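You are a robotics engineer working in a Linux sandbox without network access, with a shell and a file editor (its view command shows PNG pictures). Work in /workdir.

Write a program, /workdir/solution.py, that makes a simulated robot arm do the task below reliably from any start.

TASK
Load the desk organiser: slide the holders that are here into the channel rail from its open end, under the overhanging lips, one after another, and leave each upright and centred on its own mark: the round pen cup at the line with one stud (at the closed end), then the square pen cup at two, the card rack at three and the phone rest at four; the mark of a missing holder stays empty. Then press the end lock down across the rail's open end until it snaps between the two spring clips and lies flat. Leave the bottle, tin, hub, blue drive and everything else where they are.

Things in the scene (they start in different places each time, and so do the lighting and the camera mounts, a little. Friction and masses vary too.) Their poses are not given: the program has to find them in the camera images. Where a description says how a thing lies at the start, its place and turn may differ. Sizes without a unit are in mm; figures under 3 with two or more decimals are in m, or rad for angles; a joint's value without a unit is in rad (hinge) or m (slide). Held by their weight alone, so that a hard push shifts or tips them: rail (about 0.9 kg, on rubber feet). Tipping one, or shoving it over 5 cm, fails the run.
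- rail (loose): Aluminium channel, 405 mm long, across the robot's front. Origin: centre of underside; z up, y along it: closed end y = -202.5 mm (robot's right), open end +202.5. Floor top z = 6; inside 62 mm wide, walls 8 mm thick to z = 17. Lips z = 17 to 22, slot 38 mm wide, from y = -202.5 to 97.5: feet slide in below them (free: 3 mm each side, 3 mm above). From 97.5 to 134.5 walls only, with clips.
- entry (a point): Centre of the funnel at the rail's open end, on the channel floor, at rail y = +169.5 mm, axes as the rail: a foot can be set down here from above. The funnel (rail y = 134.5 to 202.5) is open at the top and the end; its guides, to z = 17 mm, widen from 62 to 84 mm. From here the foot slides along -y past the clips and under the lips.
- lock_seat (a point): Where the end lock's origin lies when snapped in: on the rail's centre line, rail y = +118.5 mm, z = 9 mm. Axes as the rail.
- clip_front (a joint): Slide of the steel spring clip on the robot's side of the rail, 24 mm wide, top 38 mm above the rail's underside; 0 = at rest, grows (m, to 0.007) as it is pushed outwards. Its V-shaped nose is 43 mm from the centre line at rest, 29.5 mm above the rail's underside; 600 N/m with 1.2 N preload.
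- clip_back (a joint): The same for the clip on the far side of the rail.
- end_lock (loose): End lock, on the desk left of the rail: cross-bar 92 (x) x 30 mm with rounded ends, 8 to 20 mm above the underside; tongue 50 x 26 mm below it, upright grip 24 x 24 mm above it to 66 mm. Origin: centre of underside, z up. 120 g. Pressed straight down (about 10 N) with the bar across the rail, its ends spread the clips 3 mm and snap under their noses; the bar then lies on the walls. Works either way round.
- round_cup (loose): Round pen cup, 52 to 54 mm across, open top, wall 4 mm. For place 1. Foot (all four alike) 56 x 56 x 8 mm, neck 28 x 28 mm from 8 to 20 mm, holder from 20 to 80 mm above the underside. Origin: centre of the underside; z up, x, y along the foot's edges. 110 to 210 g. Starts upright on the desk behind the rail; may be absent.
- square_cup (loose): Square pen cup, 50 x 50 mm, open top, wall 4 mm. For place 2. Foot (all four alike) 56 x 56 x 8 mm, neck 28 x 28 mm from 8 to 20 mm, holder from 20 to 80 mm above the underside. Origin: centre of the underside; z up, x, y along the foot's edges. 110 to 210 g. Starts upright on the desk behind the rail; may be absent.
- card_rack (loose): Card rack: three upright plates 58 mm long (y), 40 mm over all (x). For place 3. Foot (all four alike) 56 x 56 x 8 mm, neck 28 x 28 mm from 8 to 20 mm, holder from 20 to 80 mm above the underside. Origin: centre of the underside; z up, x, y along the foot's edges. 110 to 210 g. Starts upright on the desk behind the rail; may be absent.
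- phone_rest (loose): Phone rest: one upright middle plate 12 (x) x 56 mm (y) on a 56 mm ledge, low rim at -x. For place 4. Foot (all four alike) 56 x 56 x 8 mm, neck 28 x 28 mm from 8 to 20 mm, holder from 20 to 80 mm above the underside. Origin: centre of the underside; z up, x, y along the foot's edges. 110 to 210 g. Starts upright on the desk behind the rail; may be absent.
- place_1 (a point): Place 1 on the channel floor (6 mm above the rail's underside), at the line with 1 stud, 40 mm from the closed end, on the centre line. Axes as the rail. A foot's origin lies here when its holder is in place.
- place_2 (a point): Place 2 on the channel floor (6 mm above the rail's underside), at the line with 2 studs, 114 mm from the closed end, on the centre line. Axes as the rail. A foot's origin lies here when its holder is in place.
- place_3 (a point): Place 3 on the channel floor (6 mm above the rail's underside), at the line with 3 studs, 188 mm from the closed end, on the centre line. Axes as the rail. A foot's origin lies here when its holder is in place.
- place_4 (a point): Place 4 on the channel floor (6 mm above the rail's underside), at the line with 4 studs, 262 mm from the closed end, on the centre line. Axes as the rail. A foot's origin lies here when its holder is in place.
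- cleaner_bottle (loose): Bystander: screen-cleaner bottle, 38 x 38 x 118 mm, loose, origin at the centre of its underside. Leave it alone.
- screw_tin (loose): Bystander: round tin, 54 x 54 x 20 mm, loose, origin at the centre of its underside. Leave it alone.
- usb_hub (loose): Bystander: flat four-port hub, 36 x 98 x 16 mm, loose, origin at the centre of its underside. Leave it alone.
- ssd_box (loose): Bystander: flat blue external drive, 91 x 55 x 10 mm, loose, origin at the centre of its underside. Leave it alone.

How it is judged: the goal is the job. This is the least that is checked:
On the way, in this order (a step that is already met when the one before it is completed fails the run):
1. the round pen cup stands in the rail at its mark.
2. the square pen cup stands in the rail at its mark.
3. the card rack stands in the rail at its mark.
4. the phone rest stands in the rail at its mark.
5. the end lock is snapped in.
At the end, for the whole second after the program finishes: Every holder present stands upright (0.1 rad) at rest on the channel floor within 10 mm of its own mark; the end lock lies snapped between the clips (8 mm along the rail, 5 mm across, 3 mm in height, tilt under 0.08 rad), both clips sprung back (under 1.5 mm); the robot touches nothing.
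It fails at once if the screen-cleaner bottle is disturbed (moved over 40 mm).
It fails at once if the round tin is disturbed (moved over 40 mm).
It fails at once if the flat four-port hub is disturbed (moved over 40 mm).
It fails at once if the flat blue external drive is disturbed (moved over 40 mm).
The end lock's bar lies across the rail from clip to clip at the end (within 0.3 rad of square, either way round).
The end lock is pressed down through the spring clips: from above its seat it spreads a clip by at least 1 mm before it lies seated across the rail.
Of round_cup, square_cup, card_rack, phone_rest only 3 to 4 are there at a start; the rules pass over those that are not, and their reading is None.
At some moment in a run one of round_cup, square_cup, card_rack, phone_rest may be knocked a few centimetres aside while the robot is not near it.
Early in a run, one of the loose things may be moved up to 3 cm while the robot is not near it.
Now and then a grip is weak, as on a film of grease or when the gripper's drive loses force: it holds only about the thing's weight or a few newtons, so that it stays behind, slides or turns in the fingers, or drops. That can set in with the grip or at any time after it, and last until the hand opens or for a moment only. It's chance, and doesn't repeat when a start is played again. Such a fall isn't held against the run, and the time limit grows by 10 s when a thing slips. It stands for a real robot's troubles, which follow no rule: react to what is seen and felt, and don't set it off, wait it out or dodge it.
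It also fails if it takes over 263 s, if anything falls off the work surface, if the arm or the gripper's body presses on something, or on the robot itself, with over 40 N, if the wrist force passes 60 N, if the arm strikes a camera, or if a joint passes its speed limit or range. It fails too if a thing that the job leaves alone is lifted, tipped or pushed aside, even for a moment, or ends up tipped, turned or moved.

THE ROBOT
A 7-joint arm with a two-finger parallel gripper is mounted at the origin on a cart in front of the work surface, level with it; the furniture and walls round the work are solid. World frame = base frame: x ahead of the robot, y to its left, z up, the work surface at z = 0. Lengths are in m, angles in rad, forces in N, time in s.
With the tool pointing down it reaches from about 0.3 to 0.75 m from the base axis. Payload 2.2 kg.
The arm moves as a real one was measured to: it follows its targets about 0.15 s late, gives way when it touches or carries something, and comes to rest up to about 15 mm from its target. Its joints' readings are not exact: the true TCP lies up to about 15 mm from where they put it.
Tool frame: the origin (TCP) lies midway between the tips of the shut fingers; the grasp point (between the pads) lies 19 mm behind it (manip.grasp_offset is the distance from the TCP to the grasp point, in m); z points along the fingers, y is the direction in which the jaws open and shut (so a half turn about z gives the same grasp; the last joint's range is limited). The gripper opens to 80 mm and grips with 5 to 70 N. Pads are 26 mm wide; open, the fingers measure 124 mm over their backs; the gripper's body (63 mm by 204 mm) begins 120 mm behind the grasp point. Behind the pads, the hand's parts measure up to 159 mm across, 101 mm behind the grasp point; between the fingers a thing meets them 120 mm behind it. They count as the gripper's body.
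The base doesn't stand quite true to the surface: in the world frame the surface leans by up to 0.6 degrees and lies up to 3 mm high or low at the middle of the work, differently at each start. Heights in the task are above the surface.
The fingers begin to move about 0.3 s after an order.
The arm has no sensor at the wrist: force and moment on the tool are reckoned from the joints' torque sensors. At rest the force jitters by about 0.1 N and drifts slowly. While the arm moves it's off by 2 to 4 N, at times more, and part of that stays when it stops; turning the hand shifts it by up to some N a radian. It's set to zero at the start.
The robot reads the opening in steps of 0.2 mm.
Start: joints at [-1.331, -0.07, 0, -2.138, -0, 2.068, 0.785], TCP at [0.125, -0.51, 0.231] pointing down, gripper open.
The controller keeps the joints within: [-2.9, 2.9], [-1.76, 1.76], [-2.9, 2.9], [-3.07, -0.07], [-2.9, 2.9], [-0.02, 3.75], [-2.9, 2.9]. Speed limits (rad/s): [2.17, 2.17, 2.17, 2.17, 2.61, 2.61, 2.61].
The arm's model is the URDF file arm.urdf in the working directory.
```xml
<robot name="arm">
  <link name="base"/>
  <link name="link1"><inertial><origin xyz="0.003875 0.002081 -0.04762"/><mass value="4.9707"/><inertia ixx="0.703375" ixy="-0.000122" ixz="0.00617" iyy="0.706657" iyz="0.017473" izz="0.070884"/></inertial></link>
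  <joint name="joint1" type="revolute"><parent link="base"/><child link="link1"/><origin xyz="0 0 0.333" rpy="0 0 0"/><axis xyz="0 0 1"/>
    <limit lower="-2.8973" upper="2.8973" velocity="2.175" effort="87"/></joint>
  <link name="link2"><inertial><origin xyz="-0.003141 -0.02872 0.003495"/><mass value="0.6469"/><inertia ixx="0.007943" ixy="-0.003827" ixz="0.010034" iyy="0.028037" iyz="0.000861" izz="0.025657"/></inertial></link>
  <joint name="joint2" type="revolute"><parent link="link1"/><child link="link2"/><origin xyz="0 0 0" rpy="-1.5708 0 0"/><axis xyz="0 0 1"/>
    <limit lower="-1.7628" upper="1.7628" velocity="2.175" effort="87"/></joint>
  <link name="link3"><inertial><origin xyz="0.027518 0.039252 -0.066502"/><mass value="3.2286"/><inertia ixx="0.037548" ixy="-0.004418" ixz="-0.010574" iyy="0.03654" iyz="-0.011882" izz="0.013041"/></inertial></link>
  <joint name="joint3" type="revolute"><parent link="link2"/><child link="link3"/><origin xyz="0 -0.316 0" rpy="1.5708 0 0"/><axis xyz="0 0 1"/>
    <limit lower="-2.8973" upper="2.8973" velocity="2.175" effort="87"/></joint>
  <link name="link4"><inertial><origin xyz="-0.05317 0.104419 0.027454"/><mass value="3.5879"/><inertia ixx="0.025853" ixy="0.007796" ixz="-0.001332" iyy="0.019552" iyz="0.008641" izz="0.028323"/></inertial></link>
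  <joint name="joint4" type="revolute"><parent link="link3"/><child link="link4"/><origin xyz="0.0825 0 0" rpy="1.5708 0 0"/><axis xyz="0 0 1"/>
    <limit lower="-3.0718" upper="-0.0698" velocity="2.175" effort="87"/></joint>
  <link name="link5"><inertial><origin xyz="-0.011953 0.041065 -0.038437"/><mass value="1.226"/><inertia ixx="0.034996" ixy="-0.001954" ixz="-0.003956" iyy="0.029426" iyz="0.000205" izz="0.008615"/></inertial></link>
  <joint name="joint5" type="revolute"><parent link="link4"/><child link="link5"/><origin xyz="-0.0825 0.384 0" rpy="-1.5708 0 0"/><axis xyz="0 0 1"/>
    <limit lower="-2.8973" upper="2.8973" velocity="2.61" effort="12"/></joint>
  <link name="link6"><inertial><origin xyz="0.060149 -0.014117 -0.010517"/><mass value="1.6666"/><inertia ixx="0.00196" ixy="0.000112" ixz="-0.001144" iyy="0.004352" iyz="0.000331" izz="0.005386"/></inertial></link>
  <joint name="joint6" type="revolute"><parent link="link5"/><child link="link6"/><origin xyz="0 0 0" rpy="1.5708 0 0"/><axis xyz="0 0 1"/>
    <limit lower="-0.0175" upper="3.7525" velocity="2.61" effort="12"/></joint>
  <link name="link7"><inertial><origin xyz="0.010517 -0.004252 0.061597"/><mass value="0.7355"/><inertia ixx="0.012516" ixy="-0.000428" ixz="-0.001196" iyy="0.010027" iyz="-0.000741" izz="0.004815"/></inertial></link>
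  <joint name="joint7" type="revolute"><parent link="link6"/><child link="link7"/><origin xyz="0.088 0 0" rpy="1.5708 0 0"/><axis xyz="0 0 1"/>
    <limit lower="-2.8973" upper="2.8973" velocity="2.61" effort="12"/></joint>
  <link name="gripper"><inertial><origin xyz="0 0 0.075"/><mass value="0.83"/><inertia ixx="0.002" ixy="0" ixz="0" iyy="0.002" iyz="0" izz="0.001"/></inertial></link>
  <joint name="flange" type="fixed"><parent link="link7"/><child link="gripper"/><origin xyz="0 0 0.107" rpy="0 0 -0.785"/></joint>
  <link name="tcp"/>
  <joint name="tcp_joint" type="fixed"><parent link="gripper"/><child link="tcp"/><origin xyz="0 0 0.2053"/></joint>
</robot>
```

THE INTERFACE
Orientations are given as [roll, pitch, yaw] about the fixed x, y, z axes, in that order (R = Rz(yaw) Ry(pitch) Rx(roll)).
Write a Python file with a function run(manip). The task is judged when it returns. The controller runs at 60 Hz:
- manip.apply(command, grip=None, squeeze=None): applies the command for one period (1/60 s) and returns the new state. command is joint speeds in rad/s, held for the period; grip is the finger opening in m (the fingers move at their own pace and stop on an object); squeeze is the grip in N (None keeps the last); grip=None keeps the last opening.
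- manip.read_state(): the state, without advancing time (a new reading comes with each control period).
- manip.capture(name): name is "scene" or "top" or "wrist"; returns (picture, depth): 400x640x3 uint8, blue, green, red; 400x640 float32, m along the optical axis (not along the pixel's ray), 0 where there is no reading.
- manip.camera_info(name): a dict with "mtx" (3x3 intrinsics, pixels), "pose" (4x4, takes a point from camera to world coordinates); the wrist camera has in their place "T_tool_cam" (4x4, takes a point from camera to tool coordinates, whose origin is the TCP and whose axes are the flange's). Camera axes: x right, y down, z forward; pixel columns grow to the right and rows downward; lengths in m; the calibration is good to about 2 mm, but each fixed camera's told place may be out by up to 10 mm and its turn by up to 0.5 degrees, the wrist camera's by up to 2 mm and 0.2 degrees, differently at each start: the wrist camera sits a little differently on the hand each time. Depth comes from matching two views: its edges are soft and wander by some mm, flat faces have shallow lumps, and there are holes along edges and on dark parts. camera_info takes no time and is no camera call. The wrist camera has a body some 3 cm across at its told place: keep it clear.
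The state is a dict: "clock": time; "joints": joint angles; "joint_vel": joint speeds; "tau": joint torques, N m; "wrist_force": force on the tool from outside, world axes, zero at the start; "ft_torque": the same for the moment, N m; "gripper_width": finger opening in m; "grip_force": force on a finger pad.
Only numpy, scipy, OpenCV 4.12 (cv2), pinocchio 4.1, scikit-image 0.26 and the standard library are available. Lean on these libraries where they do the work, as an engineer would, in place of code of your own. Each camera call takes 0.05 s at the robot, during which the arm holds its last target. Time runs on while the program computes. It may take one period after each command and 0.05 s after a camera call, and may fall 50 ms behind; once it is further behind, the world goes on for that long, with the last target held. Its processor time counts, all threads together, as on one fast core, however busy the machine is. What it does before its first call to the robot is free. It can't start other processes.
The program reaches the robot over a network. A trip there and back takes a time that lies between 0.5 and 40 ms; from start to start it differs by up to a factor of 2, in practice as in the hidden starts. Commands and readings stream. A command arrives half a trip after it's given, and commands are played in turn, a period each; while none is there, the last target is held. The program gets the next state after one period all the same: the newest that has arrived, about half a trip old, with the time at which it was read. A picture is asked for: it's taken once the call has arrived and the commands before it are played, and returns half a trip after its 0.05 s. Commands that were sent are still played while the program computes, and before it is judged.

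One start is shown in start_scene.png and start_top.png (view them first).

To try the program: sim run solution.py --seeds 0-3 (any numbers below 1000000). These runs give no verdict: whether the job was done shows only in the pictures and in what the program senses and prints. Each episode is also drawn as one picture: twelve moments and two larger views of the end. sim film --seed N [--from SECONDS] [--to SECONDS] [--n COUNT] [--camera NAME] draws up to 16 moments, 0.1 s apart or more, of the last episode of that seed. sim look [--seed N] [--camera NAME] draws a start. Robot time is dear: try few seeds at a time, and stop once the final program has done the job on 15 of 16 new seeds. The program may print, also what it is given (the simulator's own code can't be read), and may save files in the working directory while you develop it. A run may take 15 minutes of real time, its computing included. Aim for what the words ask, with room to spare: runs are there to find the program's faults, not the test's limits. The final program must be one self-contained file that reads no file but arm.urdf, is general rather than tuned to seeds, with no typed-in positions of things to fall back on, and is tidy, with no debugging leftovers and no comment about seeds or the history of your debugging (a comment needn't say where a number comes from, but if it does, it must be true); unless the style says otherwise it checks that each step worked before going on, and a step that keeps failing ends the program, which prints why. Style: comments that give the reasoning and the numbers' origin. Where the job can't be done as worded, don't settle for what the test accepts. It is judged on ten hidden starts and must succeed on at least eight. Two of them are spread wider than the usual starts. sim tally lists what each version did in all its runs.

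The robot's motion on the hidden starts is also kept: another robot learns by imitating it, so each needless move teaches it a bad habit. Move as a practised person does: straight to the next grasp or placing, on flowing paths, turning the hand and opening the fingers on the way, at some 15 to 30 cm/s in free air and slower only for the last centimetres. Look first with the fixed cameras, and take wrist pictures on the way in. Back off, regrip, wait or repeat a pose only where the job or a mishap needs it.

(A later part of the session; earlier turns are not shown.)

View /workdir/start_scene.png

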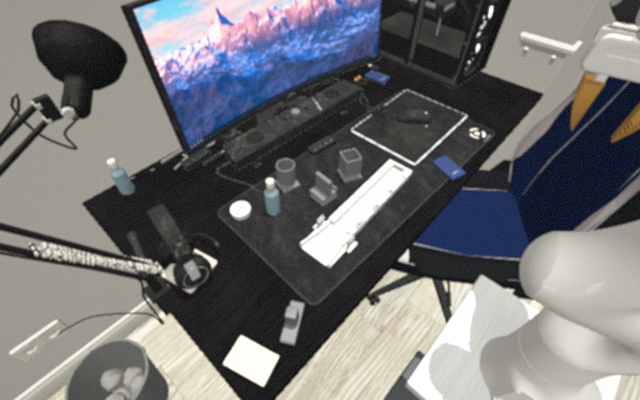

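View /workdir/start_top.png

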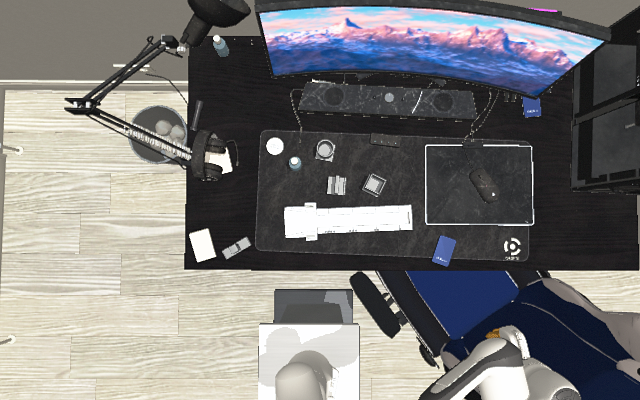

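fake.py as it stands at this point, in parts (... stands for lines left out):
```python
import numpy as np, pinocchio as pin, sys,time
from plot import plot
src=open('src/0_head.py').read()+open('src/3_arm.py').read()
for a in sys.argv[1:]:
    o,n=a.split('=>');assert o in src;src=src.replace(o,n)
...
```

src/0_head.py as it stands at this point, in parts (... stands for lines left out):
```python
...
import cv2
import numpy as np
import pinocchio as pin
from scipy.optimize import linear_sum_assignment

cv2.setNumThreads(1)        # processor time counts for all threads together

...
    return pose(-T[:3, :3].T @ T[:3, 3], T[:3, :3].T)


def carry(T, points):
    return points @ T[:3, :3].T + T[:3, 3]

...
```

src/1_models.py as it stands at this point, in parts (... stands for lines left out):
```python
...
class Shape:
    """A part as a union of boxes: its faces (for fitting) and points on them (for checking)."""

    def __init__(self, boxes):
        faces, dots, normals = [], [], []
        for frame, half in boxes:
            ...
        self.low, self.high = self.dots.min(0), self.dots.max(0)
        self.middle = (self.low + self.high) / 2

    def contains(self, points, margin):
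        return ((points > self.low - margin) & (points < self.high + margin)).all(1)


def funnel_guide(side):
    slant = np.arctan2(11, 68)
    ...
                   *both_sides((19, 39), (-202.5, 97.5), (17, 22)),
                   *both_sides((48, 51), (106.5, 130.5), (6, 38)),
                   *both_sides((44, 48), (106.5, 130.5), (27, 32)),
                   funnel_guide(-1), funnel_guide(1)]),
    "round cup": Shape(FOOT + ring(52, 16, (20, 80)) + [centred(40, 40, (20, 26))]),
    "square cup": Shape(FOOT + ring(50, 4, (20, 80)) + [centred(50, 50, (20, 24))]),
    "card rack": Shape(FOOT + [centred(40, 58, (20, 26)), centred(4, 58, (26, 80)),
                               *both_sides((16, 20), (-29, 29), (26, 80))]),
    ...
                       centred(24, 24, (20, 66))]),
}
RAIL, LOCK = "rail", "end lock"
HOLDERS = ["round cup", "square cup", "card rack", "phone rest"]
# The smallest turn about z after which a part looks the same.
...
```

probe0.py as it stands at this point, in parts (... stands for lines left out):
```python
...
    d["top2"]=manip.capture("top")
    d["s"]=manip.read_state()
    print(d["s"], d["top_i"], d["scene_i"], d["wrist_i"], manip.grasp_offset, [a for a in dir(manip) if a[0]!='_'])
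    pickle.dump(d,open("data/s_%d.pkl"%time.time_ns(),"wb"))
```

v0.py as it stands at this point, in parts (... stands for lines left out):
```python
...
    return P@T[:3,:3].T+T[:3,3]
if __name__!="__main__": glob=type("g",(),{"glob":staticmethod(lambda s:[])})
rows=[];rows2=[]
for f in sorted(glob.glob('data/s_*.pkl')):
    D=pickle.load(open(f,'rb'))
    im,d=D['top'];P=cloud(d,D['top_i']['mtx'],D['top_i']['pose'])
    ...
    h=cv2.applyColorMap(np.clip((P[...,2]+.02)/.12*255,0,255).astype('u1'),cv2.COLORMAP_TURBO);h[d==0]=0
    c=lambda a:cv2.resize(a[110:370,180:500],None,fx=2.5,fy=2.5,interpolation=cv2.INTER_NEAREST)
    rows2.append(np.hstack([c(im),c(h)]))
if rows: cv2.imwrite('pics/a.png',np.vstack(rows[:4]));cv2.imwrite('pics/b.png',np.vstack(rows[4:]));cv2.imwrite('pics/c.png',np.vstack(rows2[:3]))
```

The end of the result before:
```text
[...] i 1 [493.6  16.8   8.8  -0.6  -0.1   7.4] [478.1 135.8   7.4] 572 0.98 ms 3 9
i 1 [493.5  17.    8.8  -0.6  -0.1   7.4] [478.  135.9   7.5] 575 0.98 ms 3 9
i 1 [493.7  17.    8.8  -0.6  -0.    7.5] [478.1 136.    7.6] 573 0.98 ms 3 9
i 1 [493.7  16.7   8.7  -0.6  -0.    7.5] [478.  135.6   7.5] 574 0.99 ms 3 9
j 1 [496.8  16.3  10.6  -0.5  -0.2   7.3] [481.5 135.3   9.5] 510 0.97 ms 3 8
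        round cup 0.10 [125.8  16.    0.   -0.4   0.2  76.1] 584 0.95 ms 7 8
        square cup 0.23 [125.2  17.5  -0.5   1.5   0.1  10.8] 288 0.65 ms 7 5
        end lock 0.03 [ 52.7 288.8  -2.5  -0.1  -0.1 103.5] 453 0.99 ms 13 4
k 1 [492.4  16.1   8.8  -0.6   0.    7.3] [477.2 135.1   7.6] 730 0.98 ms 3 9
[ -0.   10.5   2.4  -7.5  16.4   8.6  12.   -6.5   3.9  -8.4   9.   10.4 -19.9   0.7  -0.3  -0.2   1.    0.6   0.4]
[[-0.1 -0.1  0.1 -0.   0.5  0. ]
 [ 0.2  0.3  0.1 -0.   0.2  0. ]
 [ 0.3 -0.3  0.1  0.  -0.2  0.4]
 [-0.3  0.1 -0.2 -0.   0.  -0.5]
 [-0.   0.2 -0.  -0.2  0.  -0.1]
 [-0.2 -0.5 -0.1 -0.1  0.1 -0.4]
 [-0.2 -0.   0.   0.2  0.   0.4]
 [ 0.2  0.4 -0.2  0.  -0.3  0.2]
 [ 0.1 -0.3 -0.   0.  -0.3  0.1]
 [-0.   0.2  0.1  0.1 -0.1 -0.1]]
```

```bash
cd /workdir; python3 - <<'E'
def sub(f,*pairs):
    s=open(f).read()
    for o,n in pairs:
        assert o in s,(f,o);s=s.replace(o,n)
    open(f,'w').write(s)
sub('src/0_head.py',("from scipy.optimize import linear_sum_assignment\n","from scipy.linalg import block_diag\n"))
sub('src/1_models.py',("def __init__(self, boxes):","def __init__(self, boxes, hollow=False):"),
('''
    def contains(self, points, margin):
        return ((points > self.low - margin) & (points < self.high + margin)).all(1)
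''','''        # Other things can be within a hollow part's outline, so it claims only its very boxes.
        self.room = boxes if hollow else [(pose(self.middle), self.high - self.middle)]

    def contains(self, T, points, margin):
        return np.any([(np.abs(carry(inv(T @ frame), points)) < half + margin).all(1)
                       for frame, half in self.room], axis=0)
'''),("funnel_guide(1)]),","funnel_guide(1)], hollow=True),"),("ring(52, 16","ring(52, 32"))
sub('src/2_vision.py',("other.contains(carry(inv(at), points), 3 * MM)","other.contains(at, points, 1.5 * MM + 2 * view.noise)"),
("        return T\n\n    pivot","        return T, np.eye(6)\n\n    pivot"),
('''        H = J.T * weight[who] @ J + np.diag(prior + np.array([1, 1, 1, 1e-3, 1e-3, 1e-3]))
        step = np.linalg.solve(H, J.T''','''        H, damping = J.T * weight[who] @ J, np.diag([1, 1, 1, 1e-3, 1e-3, 1e-3])
        step = np.linalg.solve(H + damping + np.diag(prior), J.T'''),
('''inv(pivot)
    return T
''','''inv(pivot)
    # Neighbouring pixels err together, so the points are worth less than their number; the
    # constant part is the scatter seen between fits of a rail that stood still.
    spread = (4 * view.noise) ** 2 * np.linalg.inv(H + 1e-3 * damping)
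    spread += np.diag([0.3 * MM] * 3 + [0.002] * 3) ** 2
    return T, adjoint(pivot) @ spread @ adjoint(pivot).T
'''),('''(shape, pose) are left out."""''','''(shape, pose) are left out.
    Returns the pose and its covariance (shift, turn) in the part's own frame."""'''),
('[turn("z", 0) @ turn("x"','[turn("x"'),
('''    def search(self''','''    def erase(self, shape, T):
        """Take away what a part that has been accounted for contributes."""
        dots = carry(inv(self.desk) @ T, shape.dots)
        own = cv2.dilate(splat(dots, self.corner, self.heights.shape), np.ones((5, 5), np.uint8))
        self.heights[self.heights < own + 6 * MM] = 0

    def search(self'''))
sub('src/0_head.py',("def carry(",'''def adjoint(T):
    return pin.SE3(T).action


def carry('''))
s=open('src/3_arm.py').read()
s=s[:s.index("    def capture(self")]+'''    def capture(self, camera):
        """Take a depth picture under way.  Returns it, and the joint readings at that moment.

        The target stands still during the call, so it is sent half that time ahead beforehand and
        catches up afterwards, which the arm's inertia smooths into an even motion."""
        if self.strokes:
            for self.lead in (0.011, 0.022, 0.033):
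                self.tick()
        before = self.state
        depth = self.manip.capture(camera)[1]
        self.state = after = self.manip.read_state()
        gap = after["clock"] - before["clock"]
        self.t += min(gap, 0.1)
        self.lead = -0.022
        # The picture dates from the start of the call's 0.05 s.
        share = 1 - 0.048 / max(gap, 0.048)
        return depth, before["joints"] + share * (after["joints"] - before["joints"])

    def recalibrate(self, offsets):
        """Adopt new joint offsets.  The path is shifted with them, so nothing moves."""
        change, self.offsets = offsets - self.offsets, offsets.copy()
        moved = to_coords(tool_pose(self.q + change)) - to_coords(tool_pose(self.q))
        moved[YAW] = wrap(moved[YAW])
        self.base = self.base + moved
        self.q = self.q + change

    def grip(self, opening):
        self.opening = float(np.clip(opening, 0, FULL_OPENING))


class HandEye:
    """A Kalman filter for the joints' offsets, the wrist camera's mount and the rail's pose.

    Uncorrected, the offsets bend a slide along the rail by about 3 % of its length, several times
    the foot's play.  The rail is the landmark that shows them: it must come out at the same place
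    from wherever the wrist camera looks."""

    def __init__(self, mount, rail):
        self.offsets, self.mount, self.rail = np.zeros(7), mount, rail
        # From the tolerances in the task: 15 mm at the tool, 2 mm and 0.2 degrees for the mount,
        # and some centimetres for what the fixed cameras said.
        self.P = np.diag([0.012] * 7 + [1.5 * MM] * 3 + [0.003] * 3 + [0.03] * 3 + [0.03] * 3) ** 2
        self.sightings = 0

    def camera(self, joints):
        return tool_pose(joints + self.offsets) @ self.mount

    def update(self, joints, speed, seen, spread, touched):
        """Take in the rail's pose `seen` through self.camera(joints)."""
        J = pin.computeFrameJacobian(ROBOT, ROBOT_DATA, joints + self.offsets, TCP, pin.WORLD)
        J = adjoint(inv(self.rail)) @ J
        H = np.c_[-J, -adjoint(inv(self.rail) @ self.camera(joints)), np.eye(6)]
        surprise = pin.log6(inv(self.rail) @ seen).vector
        blur = J @ speed * 0.004                        # the picture's time is good to some 4 ms
        noise = spread + np.outer(blur, blur)

        def loosen(by):
            self.P += block_diag(np.zeros((13, 13)), np.diag([by, by, 0, 0, 0, 5 * by]) ** 2)

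        loosen(0.4 * MM if touched else 0.1 * MM)
        if surprise @ np.linalg.solve(H @ self.P @ H.T + noise, surprise) > 30:
            loosen(20 * MM)                             # no error of the arm's explains it: it moved
        gain = self.P @ H.T @ np.linalg.inv(H @ self.P @ H.T + noise)
        step = gain @ surprise
        self.P = self.P - gain @ H @ self.P
        self.P = (self.P + self.P.T) / 2
        self.offsets = self.offsets + step[:7]
        self.mount = self.mount @ pin.exp6(step[7:13]).homogeneous
        self.rail = self.rail @ pin.exp6(step[13:]).homogeneous
        self.sightings += 1


'''
open('src/3_arm.py','w').write(s)
sub('src/3_arm.py',('''    def tick(self, gap=0.0):
        """One control period; `gap` is time lost to a camera call since the last one."""
        self.t += (DT + gap) * self.rate''','''    def tick(self):
        """One control period."""
        self.t += DT * self.rate'''),
("return tool_pose(self.state[\"joints\"])","return tool_pose(self.state[\"joints\"] + self.offsets)"),
("        self.speed = np.zeros(7)\n","        self.offsets = np.zeros(7)                      # true joint angles less their readings\n        self.speed = np.zeros(7)\n"),
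("np.clip(q + self.lead * speed","np.clip(q - self.offsets + self.lead * speed"),
('[(self.state["clock"], q)]','[(self.state["clock"], q - self.offsets)]\n        self.lead /= 2\n        self.lag = jacobian(q)[:3] @ error'),
("        self.lead = 0.0\n","        self.lag = np.zeros(3)                          # how far the hand is behind its path\n        self.lead = 0.0\n"),
("self.opening, self.squeeze = None, None","self.opening = FULL_OPENING"),("squeeze=self.squeeze","squeeze=SQUEEZE"),
("RAMP = 0.45 ","FULL_OPENING = 80 * MM\nFINGER_DELAY = 0.3          # s from an order to the fingers' moving\nFINGER_SPEED = 0.1          # m/s, measured\nSQUEEZE = 45.0              # N; the parts are rigid, and a firm grip keeps them from turning\nRAMP = 0.45 "),
("+ 0.09, ROBOT.upperPositionLimit - 0.09","+ 0.12, ROBOT.upperPositionLimit - 0.12"),
)
E
cat > src/4_desk.py <<'E'
# ------------------------------------------------------------------------- what is where on the desk

NOISE = {"wrist": 0.6 * MM, "scene": 1.2 * MM, "top": 2.0 * MM}     # depth scatter, measured
CUPS = HOLDERS[:2]


def thinned(points, size):
    """One point per occupied cube; cubes with a single point are stray depth readings."""
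    key = np.floor(points / size).astype(np.int64) @ [1, 1 << 12, 1 << 24]
    _, first, count = np.unique(key, return_index=True, return_counts=True)
    return points[first[count > 1]]


class Desk:
    """Keeps the poses of the parts, and a cloud of everything else that stands up from the desk.

    Both are kept in the rail's frame: the rail is what every camera can see, so it ties them
    together, and holders that are in it go wherever it goes."""

    def __init__(self, manip, arm):
        self.manip, self.arm = manip, arm
        self.parts = {}
        self.held = None                # name of the part in the hand
        self.in_hand = None             # its pose in the tool frame
        self.rail_from = {}             # the rail's pose as each fixed camera sees it
        shots = {camera: arm.capture(camera)[0] for camera in ("top", "scene")}
        views = {camera: self.levelled(camera, depth) for camera, depth in shots.items()}
        for camera, view in views.items():
            heights = HeightMap(view.points(), np.eye(4), (0.25, -0.55), (0.8, 0.5))
            # Without the tall things, only the rail's own outline is left to match.
            misfit, T = heights.search(UPRIGHT[RAIL], (0.5, 0.0), 0.3, ceiling=45 * MM)
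            if misfit > 0.35:
                raise GiveUp(f"the {camera} camera does not show the rail")
            T, _ = fit(SHAPES[RAIL], view, T, 12 * MM, floor=np.eye(4), tilt_weight=10)
            self.rail_from[camera] = inv(view.camera) @ T
        self.eye = HandEye(manip.camera_info("wrist")["T_tool_cam"],
                           views["top"].camera @ self.rail_from["top"])
        for camera, view in views.items():
            view.camera = self.rail @ inv(self.rail_from[camera])
        self.take_stock(views["top"], views["scene"])
        self.clutter = np.zeros((0, 3))
        self.add_clutter(np.vstack([view.points() for view in views.values()]))

    @property
    def rail(self):
        return self.eye.rail

    def at(self, name):
        """A part's pose in the world."""
        if name == self.held:
            return self.arm.tool @ self.in_hand
        return self.rail if name == RAIL else self.rail @ self.parts[name]

    def others(self, name, tool=None):
        """(shape, pose) of every part but one."""
        return [(SHAPES[other], tool @ self.in_hand if other == self.held and tool is not None
                 else self.at(other)) for other in [RAIL, *self.parts] if other != name]

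    def levelled(self, camera, depth):
        """A fixed camera's view, with its told pose corrected so that the desk is at z = 0."""
        info = self.manip.camera_info(camera)
        view = View(depth, info["mtx"], info["pose"], NOISE[camera])
        p = view.points(4)
        p = p[(np.abs(p[:, 2]) < 0.04) & (p[:, 0] > 0.3) & (np.hypot(p[:, 0], p[:, 1]) < 0.75)]
        view.camera = inv(fit_plane(p, np.median(p[:, 2]))) @ view.camera
        return view

    def height_map(self, view, xy=None, radius=None):
        """Heights in the rail's frame: round a place, or of all the desk within reach."""
        low, high = ((-0.2, -0.5), (0.4, 0.5)) if xy is None else (xy - radius, xy + radius)
        return HeightMap(view.points(1 if view.noise > MM else 2), self.rail, low, high)

    def take_stock(self, top, scene):
        """Find the holders and the lock: the surest first, each erased before the next is chosen."""
        heights, side = self.height_map(top), self.height_map(scene)
        found = {name: heights.search(UPRIGHT[name], (0.1, 0.0), 0.6) for name in SYMMETRY}
        cups = []
        while found and min(misfit for misfit, _ in found.values()) < 0.25:
            name = min(found, key=lambda name: found[name][0])
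            T = found.pop(name)[1]
            if name in CUPS:
                cups.append({cup: self.weigh_cup(cup, T, heights, side, scene) for cup in CUPS})
            else:
                self.settle(name, scene, T, 10 * MM)
            heights.erase(SHAPES[name], T)
            for other, (_, there) in found.items():
                if np.linalg.norm(there[:3, 3] - T[:3, 3]) < 0.05:
                    found[other] = heights.search(UPRIGHT[other], (0.1, 0.0), 0.6)
        names = min((CUPS, CUPS[::-1]), key=lambda names: sum(c[n][0] for c, n in zip(cups, names)))
        for cup, name in zip(cups, names):
            self.parts[name] = inv(self.rail) @ cup[name][1]
        if LOCK not in self.parts or len(self.parts) < 4:
            raise GiveUp(f"expected the lock and three or four holders, found {list(self.parts)}")

    def weigh_cup(self, name, T, heights, side, scene):
        """(doubt, pose) for taking a cup as this kind.  From above the two differ by a few pixels
        only, so the scene camera, which sees their walls, has a say as well."""
        misfit, T = heights.search(UPRIGHT[name], (inv(self.rail) @ T)[:2, 3], 10 * MM)
        T, _ = fit(SHAPES[name], scene, T, 10 * MM, floor=self.rail, tilt_weight=10)
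        if name == "round cup":
            T = side.foot_turned(T)
        return misfit - scene.support(SHAPES[name], T, 3 * MM)[1], T

    def settle(self, name, view, T, reach, tool=None):
        """Fit a part, and note its pose.  The fixed cameras are too coarse to measure its tilt."""
        T, _ = fit(SHAPES[name], view, T, reach, self.others(name, tool), self.rail,
                   tilt_weight=10 * (view.noise > MM))
        self.parts[name] = inv(self.rail) @ T

    def add_clutter(self, points):
        """Keep what is above the rail's lips, below the hand's body, and not a part."""
        points = points[(points[:, 2] > 26 * MM) & (points[:, 2] < 0.4) & (points[:, 0] > 0.3)
                        & (np.hypot(points[:, 0], points[:, 1]) < 0.9)]
        points = thinned(points, 8 * MM)
        for shape, T in self.others(None):
            points = points[~shape.contains(T, points, 12 * MM)]
        self.clutter = np.vstack([self.clutter, carry(inv(self.rail), points)])

    def refresh_clutter(self, view):
        """Replace the clutter that a picture shows, or shows to be gone, by what it shows."""
        row, col, depth, inside = view.project(carry(self.rail, self.clutter))
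        shown = inside & view.usable[row, col] & (view.depth[row, col] > depth - 10 * MM)
        self.clutter = self.clutter[~shown]
        self.add_clutter(view.points(3))

    def obstacles(self, *ignoring):
        clouds = [carry(self.at(name), SHAPES[name].probes[:2500 if name == RAIL else 500])
                  for name in [RAIL, *self.parts] if name not in ignoring]
        return np.vstack(clouds + [carry(self.rail, self.clutter)])

    def look(self, touching=False):
        """Take a wrist picture, and update the rail, the calibration and the part in the hand."""
        arm, eye = self.arm, self.eye
        depth, joints = arm.capture("wrist")
        view = View(depth, self.manip.camera_info("wrist")["mtx"], eye.camera(joints), NOISE["wrist"])
        tool = view.camera @ inv(eye.mount)
        view.hide_fingers(tool, arm.width)
        self.sight_rail(view, joints, tool, touching)
        arm.recalibrate(eye.offsets)
        view.camera = eye.camera(joints)
        if self.held:
            self.sight_held(view, view.camera @ inv(eye.mount))
        return view

    def sight_rail(self, view, joints, tool, touching):
        shape, others = SHAPES[RAIL], self.others(RAIL, tool)
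        for lost in (False, True) if self.eye.sightings else (True,):
            T = self.rail
            if lost:
                p = view.points(6)
                p = p[(np.abs(p[:, 2]) < 0.04) & (p[:, 0] > 0.3)]
                if len(p) < 300:
                    return
                level = fit_plane(p, np.median(p[:, 2]))
                heights = HeightMap(view.points(2), level, T[:2, 3] - (0.2, 0.3), T[:2, 3] + (0.2, 0.3))
                alike = [t for t in UPRIGHT[RAIL] if abs(heading(t[0]) - heading(T)) < 0.1]
                misfit, T = heights.search(alike, T[:2, 3], 0.05, ceiling=45 * MM)
                if misfit > 0.35:
                    return
            T, spread = fit(shape, view, T, 12 * MM if lost else 8 * MM, others, floor=T)
            count, share = view.support(shape, T)
            if count > 100 and share > 0.93:
                return self.eye.update(joints, self.arm.speed, T, spread, touching)

    def sight_held(self, view, tool):
        shape, others = SHAPES[self.held], self.others(self.held)
        for reach, drop in ((6 * MM, 0), (20 * MM, 0), (20 * MM, 20 * MM)):
            T = pose(-drop * UP) @ tool @ self.in_hand
            T, _ = fit(shape, view, T, reach, others, self.rail)
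            count, share = view.support(shape, T)
            if count > 60 and share > 0.85:
                self.in_hand = inv(tool) @ T
                self.parts[self.held] = inv(self.rail) @ T
                return
        raise Mishap(f"the {self.held} is no longer seen in the hand")

    def track(self, name, view):
        """Update a loose part that should be near where it was.  Says whether it was seen."""
        shape, others, T = SHAPES[name], self.others(name), self.at(name)
        if lean(self.parts[name]) < 0.15 and not (name == LOCK and is_placed(name, self.parts[name])):
            # Knocks and the fixed cameras' errors together come to 6 cm at the most.
            xy = self.parts[name][:2, 3]
            heights = self.height_map(view, xy, 0.13)
            for other, there in others[1:]:
                heights.erase(other, there)
            misfit, guess = heights.search(UPRIGHT[name], xy, 0.06)
            if misfit > 0.4:
                return False
            guess = pose(self.rail[:3, 2] * self.parts[name][2, 3]) @ guess
            if name == "round cup":
                guess = T @ pose(carry(inv(T), guess[:3, 3])) if self.parts[name][2, 3] > 3 * MM \
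                    else heights.foot_turned(guess)
            T = guess
        T, _ = fit(shape, view, T, 8 * MM, others, self.rail, tilt_weight=10 * (view.noise > MM))
        count, share = view.support(shape, T)
        if count < 150 or share < 0.78:
            return False
        self.parts[name] = inv(self.rail) @ T
        return True

    def fixed_view(self, camera):
        """A new picture from a fixed camera, placed by where it shows the rail."""
        depth, _ = self.arm.capture(camera)
        view = View(depth, self.manip.camera_info(camera)["mtx"],
                    self.rail @ inv(self.rail_from[camera]), NOISE[camera])
        view.hide_fingers(self.arm.tool, self.arm.width)
        T, _ = fit(SHAPES[RAIL], view, self.rail, 20 * MM, self.others(RAIL), self.rail, tilt_weight=10)
        count, share = view.support(SHAPES[RAIL], T)
        if count > 150 and share > 0.8:
            self.rail_from[camera] = inv(view.camera) @ T
            view.camera = self.rail @ inv(self.rail_from[camera])
        return view

    def find(self, name, view):
        """Look all over a picture for a part that may be lying any way up."""
        shape, others = SHAPES[name], self.others(name)
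        heights = self.height_map(view)
        for other, T in others:
            heights.erase(other, T)
        xy = self.parts[name][:2, 3]
        # It may be leaning on something, so several postures are each given a try at the fit.
        groups = [UPRIGHT[name]] + [LYING[name][k:k + 6] for k in range(0, len(LYING[name]), 6)]
        guesses = sorted((heights.search(group, xy, 0.2) for group in groups), key=lambda g: g[0])
        best = (0.0, None)
        for T in [self.at(name)] + [T for misfit, T in guesses[:6] if misfit < 1.0]:
            if name == "round cup" and lean(T) < 0.1:
                T = heights.foot_turned(T)
            for reach in (30 * MM, 15 * MM, 6 * MM):
                T, _ = fit(shape, view, T, reach, others, self.rail, count=500)
            count, share = view.support(shape, T)
            if count > 150 and share > best[0]:
                best = (share, T)
        if best[0] < 0.8:
            return False
        self.parts[name] = inv(self.rail) @ best[1]
        return True


E
cat > src/5_job.py <<'E'
# -------------------------------------------------------------------------------------- the job

FLOOR = 6 * MM
MARK = {name: (-202.5 + 40 + 74 * k) * MM for k, name in enumerate(HOLDERS)}
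SEAT = np.array([0, 118.5, 9]) * MM
# A foot is set down a little outside the funnel's centre, where its front edge has 6 mm each side,
# and is slid just clear of the floor: touching the floor is harmless, catching a lip is not.
SET_DOWN = 180 * MM
GLIDE = FLOOR + 0.7 * MM
SLIDE_SPEED = 0.14
WEIGHT = 1.5                # N, about that of any of the parts

# Fingertip height over a part's underside: as deep as the phone rest's rim (38 mm), the clips and
# the lock's bar (20 mm) allow, so that the pads hold it over their whole length.
TIP_HEIGHT = {**dict.fromkeys(HOLDERS, 44 * MM), LOCK: 28 * MM}
# The width between the jaws along a part's x and y, and the reluctance to grip it that way: plate
# edges give a poor hold, and beside the last holder there is no room for fingers along the rail.
GRIPS = {"round cup": ((53 * MM, 0), (53 * MM, 0)), "square cup": ((50 * MM, 0), (50 * MM, 0)),
         "card rack": ((40 * MM, 0), (58 * MM, 4)), "phone rest": ((12 * MM, 0), (56 * MM, 4)),
         LOCK: ((24 * MM, 0), (24 * MM, 4))}


def is_placed(name, T):
    """Whether a pose in the rail's frame is the part's final one, with room to spare."""
    if name == LOCK:
        return ((np.abs(T[:3, 3] - SEAT) < np.array([3.5, 6, 2]) * MM).all() and lean(T) < 0.05
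                and abs(wrap(heading(T), np.pi)) < 0.15)
    return in_channel(T) and abs(T[1, 3] - MARK[name]) < 6 * MM


def in_channel(T):
    """Whether a holder stands on the channel floor, far enough in that it cannot be lifted out."""
    return (abs(T[0, 3]) < 7 * MM and -0.2 < T[1, 3] < 135 * MM and abs(T[2, 3] - FLOOR) < 5 * MM
            and lean(T) < 0.1)


def headroom(tool, opening, points, margin, held=None):
    """How far the hand can advance before it comes within `margin`, sideways, of the points.

    `held` is the pose (in the tool frame) and shape of a part that it carries."""
    x, y, z = carry(inv(tool), points).T
    side, out = np.abs(x) - margin, np.abs(y) - opening / 2
    front = np.full(len(x), -np.inf)                # the hand's foremost z over each point
    for over, reach in (
            (np.hypot(x, y) < 0.075 + margin, -0.21),                                   # wrist
            ((x > 0) & (side < 0.105) & (np.abs(y + 0.01) < 0.025 + margin), -0.165),   # camera
            ((side < 0.032) & (np.abs(y) < 0.102 + margin), -0.139),                    # body
            ((side < 0.032) & (np.abs(y) < 0.080 + margin), -0.120),                    # carriages
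            # A finger is about 5 mm thick at the tip and gains 0.4 mm per mm (measured).
            ((side < 0.013) & (out > -margin) & (out < 0.04 + margin),
             np.minimum(0, (5 * MM + margin - out) / 0.4))):
        front = np.where(over, reach, front)
    if held:
        T, shape = held
        p = carry(inv(tool @ T), points)
        over = (np.abs(p[:, :2]) < shape.high[:2] + margin).all(1)
        front = np.where(over, np.maximum(front, carry(T, shape.probes[:300])[:, 2].max()), front)
    return np.min(z - front, initial=1.0)


def near(points, start, end, radius):
    """The points within `radius`, seen from above, of a straight way."""
    way = (end - start)[:2]
    d = points[:, :2] - start[:2]
    along = np.clip(d @ way / max(way @ way, 1e-9), 0, 1)
    return points[np.linalg.norm(d - along[:, None] * way, axis=1) < radius]


def level_time(delta):
    return max(stroke_time(np.linalg.norm(delta[:2])),
               stroke_time(np.abs(delta[3:]).max(), TURN_SPEED))


class Grasp:
    """A way to take a part: the tool's pose in the part's frame, and the fingers' opening."""

    def __init__(self, local, width, opening, jaw_axis, pitch):
        self.local, self.width, self.opening = local, width, opening
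        self.jaw_axis, self.pitch = jaw_axis, pitch


class Job:
    def __init__(self, manip):
        self.arm = Arm(manip)
        self.desk = Desk(manip, self.arm)
        self.pad_offset = manip.grasp_offset
        self.grasp = None

    # ---- planning

    def choose_grasp(self, name):
        """The grasp that best trades room for the hand against turning it."""
        arm, desk = self.arm, self.desk
        T, start = desk.at(name), arm.coords()
        points = near(desk.obstacles(name), T[:3, 3], T[:3, 3], 0.35 if lean(T) > 0.3 else 0.16)
        # In the rail the jaws close across it, with the camera on the side of the open end.
        rail_yaw = heading(desk.rail) + np.pi / 2
        options = []
        for quarter in range(4):
            width, reluctance = GRIPS[name][quarter % 2]
            frame = turn("z", (quarter - 1) * np.pi / 2) @ turn("x", np.pi)
            down = (T[:3, :3] @ frame).T @ -UP
            if abs(down[1]) > 0.6:
                continue
            # A part that has fallen over is taken at a slant, so that the hand leans about as far
            # one way when it picks it up as the other way when it stands it up.
            fallen = np.arctan2(down[0], down[2])
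            for pitch in fallen * np.array([0.5, 0.35, 0.65]) if abs(fallen) > 0.5 else [0.0]:
                local = (pose(UP * (TIP_HEIGHT[name] + self.pad_offset), frame @ turn("y", pitch))
                         @ pose(UP * self.pad_offset))
                tool = T @ local
                lowest = (inv(desk.rail) @ tool)[2, 3] - 13 * MM * abs(tool[2, 0])
                local = inv(T) @ pose(UP * max(4 * MM - lowest, 0)) @ tool
                tool = T @ local
                goal = to_coords(tool)
                if name != LOCK and in_channel(desk.parts[name]) and abs(wrap(goal[YAW] - rail_yaw)) > 0.8:
                    continue
                for spare in (26 * MM, 14 * MM):
                    opening = min(width + spare, FULL_OPENING)
                    room = next((m for m in (14, 10, 7, 4, 2, 0)
                                 if headroom(tool, opening, points, m * MM) > m * MM), -5)
                    cost = (reluctance + 0.05 * (14 - room) ** 2 + 1.5 * (spare < 20 * MM)
                            + 0.6 * abs(goal[YAW] - start[YAW]) + 0.4 * abs(goal[YAW] - rail_yaw)
                            + abs(pitch - fallen / 2) * (pitch != 0))
                    if room >= 0:
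                        options.append((cost, goal, Grasp(local, width, opening, quarter % 2, pitch)))
                    if room == 14:
                        break
        for _, goal, grasp in sorted(options, key=lambda option: option[0]):
            if reachable(arm.q, start, goal):
                return grasp
        raise Mishap(f"there is no room to take hold of the {name}")

    def tool_for(self, T):
        """Hand coordinates that put the held part at a pose in the rail's frame."""
        return to_coords(self.desk.rail @ T @ inv(self.desk.in_hand))

    def squared(self, xyz):
        """Hand coordinates that put the held part upright and square to the rail at a point of it,
        with the camera towards the open end."""
        yaw = heading(self.desk.rail) + np.pi / 2
        return min((self.tool_for(pose(xyz, turn("z", k * np.pi / 2))) for k in range(4)),
                   key=lambda c: abs(wrap(c[YAW] - yaw)))

    def travel(self, goal, *ignoring):
        """Start an arc over whatever is in the way, down to `goal`; returns the time until the
        hand is above the goal.  Rise and descent overlap the level part as far as is clear."""
        arm, desk = self.arm, self.desk
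        start = arm.goal
        held = (desk.in_hand, SHAPES[desk.held]) if desk.held else None
        points = near(desk.obstacles(desk.held, *ignoring), start, goal, 0.16)
        opening = arm.width if held else max(arm.width, arm.opening)
        shares = np.linspace(0, 1, 15)
        needed = []
        for share in shares:
            c = start + share * (goal - start)
            # The ends are known to be free, and have less room than is kept on the way.
            margin = min(0.02, 2 * MM + min(share, 1 - share) * np.linalg.norm((goal - start)[:2]))
            needed.append(c[Z] - headroom(to_pose(c), opening, points, margin, held) + 15 * MM)
        needed = np.array(needed)
        needed[0], needed[-1] = min(needed[0], start[Z]), min(needed[-1], goal[Z])
        top = max(needed.max(), goal[Z])
        level = level_time(goal - start)
        times = np.linspace(0, level, 40)
        # The height needed at each moment: the greater of the two samples either side of it.
        step = np.array([progress(t, level) for t in times]) * (len(shares) - 1)
        floor = np.maximum(needed[np.floor(step + 0.02).astype(int)],
                           needed[np.ceil(step - 0.02).astype(int)])
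        delay = 0.0
        if top > start[Z]:
            rise = stroke_time(top - start[Z])
            while delay < rise and any(start[Z] + (top - start[Z]) * progress(t + delay, rise) < z - MM
                                       for t, z in zip(times, floor)):
                delay += 0.05
            arm.shift(np.eye(6)[Z] * (top - start[Z]), rise)
        top = max(top, start[Z])
        fall = max(stroke_time(top - goal[Z]), 0.6 * level)
        begin = level - fall
        while begin < level and any(top + (goal[Z] - top) * progress(t - begin, fall) < z - MM
                                    for t, z in zip(times, floor)):
            fall = max(stroke_time(top - goal[Z]), fall - 0.05)
            begin += 0.05
        arm.aim(goal, level, delay, LEVEL)
        arm.aim(goal, fall, max(delay + begin, 0), [Z])
        return delay + level

    def correct(self, goal, axes=ALL, within=0.0):
        """Steer the end of the present motion to a better goal; returns how long that takes."""
        delta = np.zeros(6)
        delta[axes] = (goal - self.arm.goal)[axes]
        duration = max(level_time(delta), stroke_time(delta[Z]), within, 0.35)
        self.arm.shift(delta, duration)
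        return duration

    # ---- what is felt

    def watch_grip(self):
        if self.arm.width < self.grasp.width - 6 * MM:
            raise Mishap(f"the {self.desk.held} slipped out of the fingers")

    def watch_way_down(self):
        """The arm's springs are about 1.4 N/mm, so this stops at some 10 N."""
        if self.arm.lag[2] < -7 * MM:
            raise Mishap("the hand met something on the way down")

    # ---- steps

    def pick(self, name):
        arm, desk = self.arm, self.desk

        def hover():
            # The tips stay over the part's top until the wrist camera has placed it, and higher
            # while the desk's height is still known only from the fixed cameras.
            c = to_coords(desk.at(name) @ self.grasp.local)
            top = carry(desk.at(name), SHAPES[name].probes)[:, 2].max()
            c[Z] = max(c[Z], top) + (25 * MM if desk.eye.sightings else 50 * MM)
            return c

        self.grasp = self.choose_grasp(name)
        arrival = arm.t + self.travel(hover())
        # Once the tips are out of the last part's way, the fingers take their new opening.
        arm.run(min(0.3, arrival - arm.t))
        arm.grip(self.grasp.opening)
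        for before in (0.8, 0.3, 0.0, 0.0):
            arm.run(arrival - before - arm.t)
            view, was = desk.look(), desk.at(name)
            seen = desk.track(name, view)
            if not seen:
                continue
            desk.refresh_clutter(view)
            self.grasp = self.choose_grasp(name)
            arm.grip(self.grasp.opening)
            change = hover() - arm.goal
            arrival = max(arrival, arm.t + self.correct(hover(), LEVEL, arrival - arm.t))
            if before < 0.5 and np.abs(change[:2]).max() < 10 * MM and abs(change[YAW]) < 0.25:
                break
        if not seen:
            raise Mishap(f"the {name} is not where it was")

        goal = to_coords(desk.at(name) @ self.grasp.local)
        wait = max(arrival - arm.t - 0.4, (abs(arm.width - arm.opening) - 3 * MM) / FINGER_SPEED, 0)
        arm.aim(goal, stroke_time(goal[Z] - arm.goal[Z], 0.15), wait, [Z])
        # The order to close is timed so that the fingers start as the hand comes to rest.
        arm.run(arm.time_left + DEAD_TIME - FINGER_DELAY, self.watch_way_down)
        arm.grip(0)
        arm.run(FINGER_DELAY + 0.05, self.watch_way_down)
        arm.yielding = True
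        widths = []
        while len(widths) < 5 or (widths[-5] - widths[-1] > 0.3 * MM and len(widths) < 90):
            arm.tick()
            widths.append(arm.width)
        if abs(arm.width - self.grasp.width) > 5 * MM:
            raise Mishap(f"the fingers closed to {arm.width / MM:.0f} mm on the {name}")
        # Closing has centred the part between the jaws.
        desk.in_hand = inv(arm.tool) @ desk.at(name)
        desk.in_hand[:3, 3] -= carry(desk.in_hand, UP * TIP_HEIGHT[name])[1] * np.eye(3)[1]
        desk.held = name
        arm.yielding, arm.load = False, WEIGHT * UP

    def carry_to(self, goal):
        """Lift the held part and take it to `goal()`, checking on the way that it comes along.
        Returns while the hand is still on its last centimetres."""
        arm, desk = self.arm, self.desk
        arrival = arm.t + self.travel(goal())
        gripped = desk.in_hand
        arm.run(0.3, self.watch_grip)
        desk.look()
        if np.linalg.norm((inv(gripped) @ desk.in_hand)[:3, 3]) > 8 * MM:
            raise Mishap(f"the {desk.held} slid in the fingers as it was lifted")
        for moment in (arrival - 0.7, arm.t + arm.time_left - 0.25):
            if moment > arm.t + 0.1:
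                arm.run(moment - arm.t, self.watch_grip)
                desk.look()
                self.correct(goal(), within=arrival - arm.t)

    def release(self):
        """Open as the hand comes to rest, and look at where the part was left."""
        arm, desk = self.arm, self.desk
        name = desk.held
        arm.run(arm.time_left + DEAD_TIME + 0.05 - FINGER_DELAY)
        width = arm.width
        arm.grip(width + 20 * MM)
        arm.run(FINGER_DELAY)
        desk.parts[name], desk.held = inv(desk.rail) @ desk.at(name), None
        arm.load, arm.yielding = np.zeros(3), False
        end = arm.t + 1.0
        while arm.width < min(width + 12 * MM, FULL_OPENING - MM) and arm.t < end:
            arm.tick()
        view = desk.look(touching=True)
        desk.settle(name, view, desk.at(name), 6 * MM)
        if view.support(SHAPES[name], desk.at(name))[1] < 0.8:
            raise Mishap(f"the {name} moved when it was let go")

    def load_holder(self, name):
        arm, desk = self.arm, self.desk
        if not in_channel(desk.parts[name]):
            # First to where the foot is still clear of the guides (17 mm), for a last look.
            self.carry_to(lambda: self.squared((0, SET_DOWN, 32 * MM)))
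            arm.aim(self.squared((0, SET_DOWN, GLIDE)), 0.65, max(arm.time_left - 0.35, 0))
            arm.run(arm.time_left - 0.15, lambda: (self.watch_grip(), self.watch_way_down()))
        self.slide(MARK[name])
        self.release()

    def slide(self, mark):
        """Slide the held holder along the channel, keeping it centred by picture after picture."""
        arm, desk = self.arm, self.desk
        distance = mark - (inv(desk.rail) @ desk.at(desk.held))[1, 3]
        arm.aim(self.squared((0, mark, GLIDE)), stroke_time(distance, SLIDE_SPEED))
        way, calm, gripped = desk.rail[:3, 1] * np.sign(distance), arm.force.copy(), desk.in_hand

        def watch():
            self.watch_grip()
            # The rail itself would begin to slide at some 7 N.
            if arm.lag @ way > 3 * MM and (calm - arm.force) @ way > 5:
                raise Mishap(f"the {desk.held} caught in the channel")

        arm.run(0.15, watch)
        while True:
            desk.look(touching=True)
            slip = inv(gripped) @ desk.in_hand
            if np.linalg.norm(slip[:3, 3]) > 8 * MM or lean(slip) > 0.12:
                raise Mishap(f"the {desk.held} is sliding in the fingers")
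            here = arm.coords()
            y = (inv(desk.rail) @ to_pose(here) @ desk.in_hand)[1, 3]
            left = max(arm.time_left, 0.35)
            arm.shift(self.squared((0, y, GLIDE)) - here, 0.35)
            arm.aim(self.squared((0, mark, GLIDE)), left)
            if left < 0.75:
                break
            arm.run(min(0.6, left - 0.5), watch)
        arm.run(arm.time_left - 0.2, watch)

    def press_lock(self):
        arm, desk = self.arm, self.desk
        # The bar (8 mm above the lock's underside) first stops 8 mm over the clips' tops (38 mm).
        self.carry_to(lambda: self.squared(SEAT + 29 * MM * UP))
        arm.run(arm.time_left - 0.1, self.watch_grip)
        desk.look()
        self.correct(self.squared(SEAT), LEVEL)
        arm.aim(self.squared(SEAT), 0.9, 0.1, [Z])
        arm.run(0.45, self.watch_grip)
        arm.yielding = True
        for _ in range(3):
            # The push grows until the clips let the bar through, at about 10 N.
            while (inv(desk.rail) @ desk.at(LOCK))[2, 3] > SEAT[2] + 1.5 * MM and arm.load[2] > -20:
                arm.load = arm.load - 14 * DT * UP
                arm.tick()
                self.watch_grip()
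            arm.run(0.1)
            desk.look(touching=True)
            if is_placed(LOCK, desk.parts[LOCK]) or arm.load[2] <= -20:
                break
            self.correct(self.squared(SEAT), [Z])
        for arm.load in np.linspace(arm.load, np.zeros(3), 8):
            arm.tick()
        if not is_placed(LOCK, desk.parts[LOCK]):
            raise Mishap("the end lock did not snap in")
        self.release()

    def stand_aside(self, name):
        """Stand the held part upright on free desk nearby, to be taken again the proper way."""
        raise GiveUp("todo")

    def recover(self, name):
        """Let go without dropping anything, rise for a view, and find the part again."""
        arm, desk = self.arm, self.desk
        arm.brake()
        arm.base = to_coords(tool_pose(arm.q))
        desk.held, arm.load, arm.yielding = None, np.zeros(3), False
        arm.grip(FULL_OPENING)
        arm.run(FINGER_DELAY + 0.3)
        goal = arm.goal
        goal[Z] = 0.16
        arm.aim(goal, stroke_time(goal[Z] - arm.goal[Z]))
        arm.finish()
        if not (desk.find(name, desk.look()) or desk.find(name, desk.fixed_view("scene"))
                or desk.find(name, desk.fixed_view("top"))):
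            raise GiveUp(f"cannot find the {name}")

    def inspect(self):
        """Rise clear of the rail and see, from the fixed cameras, that every holder is still in place."""
        arm, desk = self.arm, self.desk
        arm.shift(np.eye(6)[Z] * 0.1, stroke_time(0.1))
        arm.finish()
        unseen = [name for name in HOLDERS if name in desk.parts]
        for camera in ("top", "scene"):
            if unseen:
                view = desk.fixed_view(camera)
                unseen = [name for name in unseen if not desk.track(name, view)]

    def next_part(self):
        parts = self.desk.parts
        return next((n for n in HOLDERS + [LOCK] if n in parts and not is_placed(n, parts[n])), None)

    def work(self):
        tries = dict.fromkeys(self.desk.parts, 0)
        while name := self.next_part():
            tries[name] += 1
            if tries[name] > 6:
                raise GiveUp(f"the {name} is not in place after six tries")
            try:
                self.pick(name)
                if self.grasp.pitch or (name == LOCK and self.grasp.jaw_axis):
                    self.stand_aside(name)
                elif name == LOCK:
                    self.press_lock()
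                else:
                    self.load_holder(name)
                if not self.next_part():
                    self.inspect()
            except Mishap as mishap:
                print(f"{self.arm.state['clock']:.1f} s: {mishap}")
                self.recover(name)


def run(manip):
    try:
        Job(manip).work()
        print("done: the holders stand on their marks and the end lock is in")
    except GiveUp as reason:
        print(f"stopped: {reason}")
E
python3 - <<'E'
s=open('/workdir/src/2_vision.py').read()
s=s.replace("def support(self, shape, T):","def support(self, shape, T, slack=None):").replace("slack = 3 * MM + 3 * self.noise","slack = slack or 3 * MM + 3 * self.noise")
open('/workdir/src/2_vision.py','w').write(s)
E
cat > dev_tail.py <<'E'

# ======================= dev recorder
import pickle, time, traceback, os
np.set_printoptions(precision=1,suppress=True,linewidth=200)
def show(T): return np.r_[T[:3,3]*1e3,np.degrees(pin.rpy.matrixToRpy(T[:3,:3]))]
REC=dict(log=[],pics=[],ev=[]);G={}
def ev(*a):
    s='%.2f '%G['m'].read_state()['clock']+' '.join(str(x) for x in a);REC['ev'].append(s)
class Rec:
    def __init__(s,m): s.m=m;s.grasp_offset=m.grasp_offset
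    def read_state(s): return s.m.read_state()
    def camera_info(s,n): return s.m.camera_info(n)
    def capture(s,n):
        r=s.m.capture(n);REC['pics'].append(dict(n=n,im=r[0],d=r[1],s=s.m.read_state(),i=s.m.camera_info(n)));return r
    def apply(s,c,grip=None,squeeze=None):
        st=s.m.apply(c,grip=grip,squeeze=squeeze);j=G.get('job')
        if j: REC['log'].append((st,c,j.arm.lag,j.arm.force.copy(),inv(j.desk.rail)@j.arm.tool,j.arm.load,j.arm.tool))
        return st
def spy(cls,name,fn):
    o=getattr(cls,name)
    def w(self,*a,**k):
        t=time.process_time()
        try: r=o(self,*a,**k)
        except Mishap as e: ev('MISHAP in',name,e);raise
        fn(self,r,a,(time.process_time()-t)*1e3);return r
    setattr(cls,name,w)
_sup=View.support;SUP=[]
def sup(s,shape,T,*a):
    r=_sup(s,shape,T,*a);SUP.append('%s:%d/%.2f'%([k for k,v in SHAPES.items() if v is shape][0][:4],*r));return r
View.support=sup
def sups(): r=' '.join(SUP);SUP.clear();return r
def onlook(d,r,a,ms):
    REC['pics'][-1].update(cam=r.camera,rail=d.rail,parts=dict(d.parts),held=d.held,tool=r.camera@inv(d.eye.mount))
    ev(' look#%d'%(len(REC['pics'])-1),'rail',show(d.rail),*(('part',show(d.parts[d.held]),'hand',show(d.in_hand)) if d.held else ()),sups(),'%.0fms'%ms)
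spy(Desk,'look',onlook)
spy(Desk,'track',lambda d,r,a,ms:ev('  track',a[0],r,show(d.parts[a[0]]),sups(),'%.0fms'%ms))
spy(Desk,'find',lambda d,r,a,ms:ev('  find',a[0],r,show(d.parts[a[0]]),sups(),'%.0fms'%ms))
spy(Job,'choose_grasp',lambda j,r,a,ms:ev('  grasp',a[0],'yaw %.0f open %.0f axis %d pitch %.2f'%(np.degrees(to_coords(j.desk.at(a[0])@r.local)[3]),r.opening*1e3,r.jaw_axis,r.pitch),'%.0fms'%ms))
spy(Job,'travel',lambda j,r,a,ms:ev('  travel',[(round(s[0]-j.arm.t,2),round(s[1],2),(s[2][:3]*1e3).round().tolist()) for s in j.arm.strokes],'%.0fms'%ms))
spy(Job,'pick',lambda j,r,a,ms:ev('PICKED',a[0],'w %.1f'%(j.arm.width*1e3)))
spy(Job,'release',lambda j,r,a,ms:ev('RELEASED',sups(),{k:show(v) for k,v in j.desk.parts.items() if abs(v[0,3])<.02 and v[1,3]<.2}))
_init=Job.__init__
def init(s,m):
    _init(s,m);G['job']=s;ev('START',sups(),show(s.desk.rail),{k:show(v)[[0,1,2,5]] for k,v in s.desk.parts.items()})
Job.__init__=init
_run=run
def run(manip):
    G['m']=manip
    try: _run(Rec(manip))
    except Exception: traceback.print_exc()
    j=G.get('job');tag='%d'%(time.time_ns()//1000%10**9)
    if j:
        print('final',{k[:4]:(show(v)-[0,MARK.get(k,SEAT[1])*1e3,0,0,0,0]) for k,v in j.desk.parts.items()});print('offs',j.arm.offsets*1e3,'tag',tag)
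    for p in REC['pics']: p['im']=cv2.imencode('.jpg',p['im'])[1]
    pickle.dump(REC,open('data/r_%s.pkl'%tag,'wb'));open('data/r_%s.txt'%tag,'w').write('\n'.join(REC['ev'])+'\n')
E
cat > build.sh <<'E'
cd /workdir; cat src/[0-5]_*.py > solution.py; cat solution.py dev_tail.py $1 > dev.py
E
sh build.sh
mkdir -p data/st; cat > probe0.py <<'E'
import pickle, time
def run(manip):
    d={}
    for n in ("scene","top"):
        d[n]=manip.capture(n); d[n+"_i"]=manip.camera_info(n)
    d["wrist_i"]=manip.camera_info("wrist");d["s"]=manip.read_state()
    pickle.dump(d,open("data/s_%d.pkl"%time.time_ns(),"wb"))
E
sim run probe0.py --seeds 8-39 | tail -1
cat > t3.py <<'E'
import pickle,glob,time
exec(open('solution.py').read())
np.set_printoptions(precision=0,suppress=True,linewidth=200)
class M:
    grasp_offset=.0189
    def __init__(s,D): s.D=D
    def read_state(s): return s.D['s']
    def capture(s,n): return s.D[n]
    def camera_info(s,n): return s.D[n+'_i']
o=Desk.weigh_cup;W=[]
def w(s,*a): r=o(s,*a);W.append(r[0]);return r
Desk.weigh_cup=w;ims=[]
for k,f in enumerate(sorted(glob.glob('data/s_*.pkl'))):
    D=pickle.load(open(f,'rb'));W.clear();t=time.process_time()
    try: j=Job(M(D))
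    except GiveUp as e: print(k,e);continue
    t=time.process_time()-t;out=[];im=cv2.resize(D['top'][0],None,fx=1.5,fy=1.5);v=j.desk.levelled('top',D['top'][1])
    j.arm.base=np.array([.47,0,.1,1.57,0,0]);j.arm.q=solve_joints(np.array([0,0,0,-2.2,0,2.2,-.8]),to_pose(j.arm.base),10)
    for n in HOLDERS+[LOCK]:
        if n not in j.desk.parts: continue
        T=j.desk.at(n);r,c,_,_=v.project(carry(T,SHAPES[n].probes[:1]*0));cv2.putText(im,n[:2],(int(c[0]*1.5)+10,int(r[0]*1.5)),0,.5,(0,255,255))
        r,c,_,_=v.project(carry(T,np.array([[1,1,0],[1,-1,0],[-1,-1,0],[-1,1,0]])*SHAPES[n].high));cv2.polylines(im,[(np.c_[c,r]*1.5).astype('i4')],True,(0,0,255))
        try:
            g=j.choose_grasp(n);pts=j.desk.obstacles(n);room=next((m for m in range(20,-1,-1) if headroom(T@g.local,g.opening,pts,m*MM)>m*MM),-1)
            out.append('%s y%.0f o%.0f a%d r%d'%(n[:2],np.degrees(to_coords(T@g.local)[3]),g.opening*1e3,g.jaw_axis,room))
        except Mishap as e: out.append('!!!'+str(e))
        if n!=LOCK: j.desk.parts[n]=pose((0,MARK[n],FLOOR))
    print(k,'%.2fs'%t,len(j.desk.clutter),['%.2f'%(a-b) for a,b in zip(W[::2],W[1::2])],out);cv2.putText(im,str(k),(270,170),0,.7,(0,255,0));ims.append(im[150:410,260:700])
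while len(ims)%4: ims.append(ims[0]*0)
cv2.imwrite('pics/a.png',np.vstack([np.hstack(ims[i:i+4]) for i in range(0,len(ims),4)]))
E
OMP_NUM_THREADS=1 python3 t3.py
```

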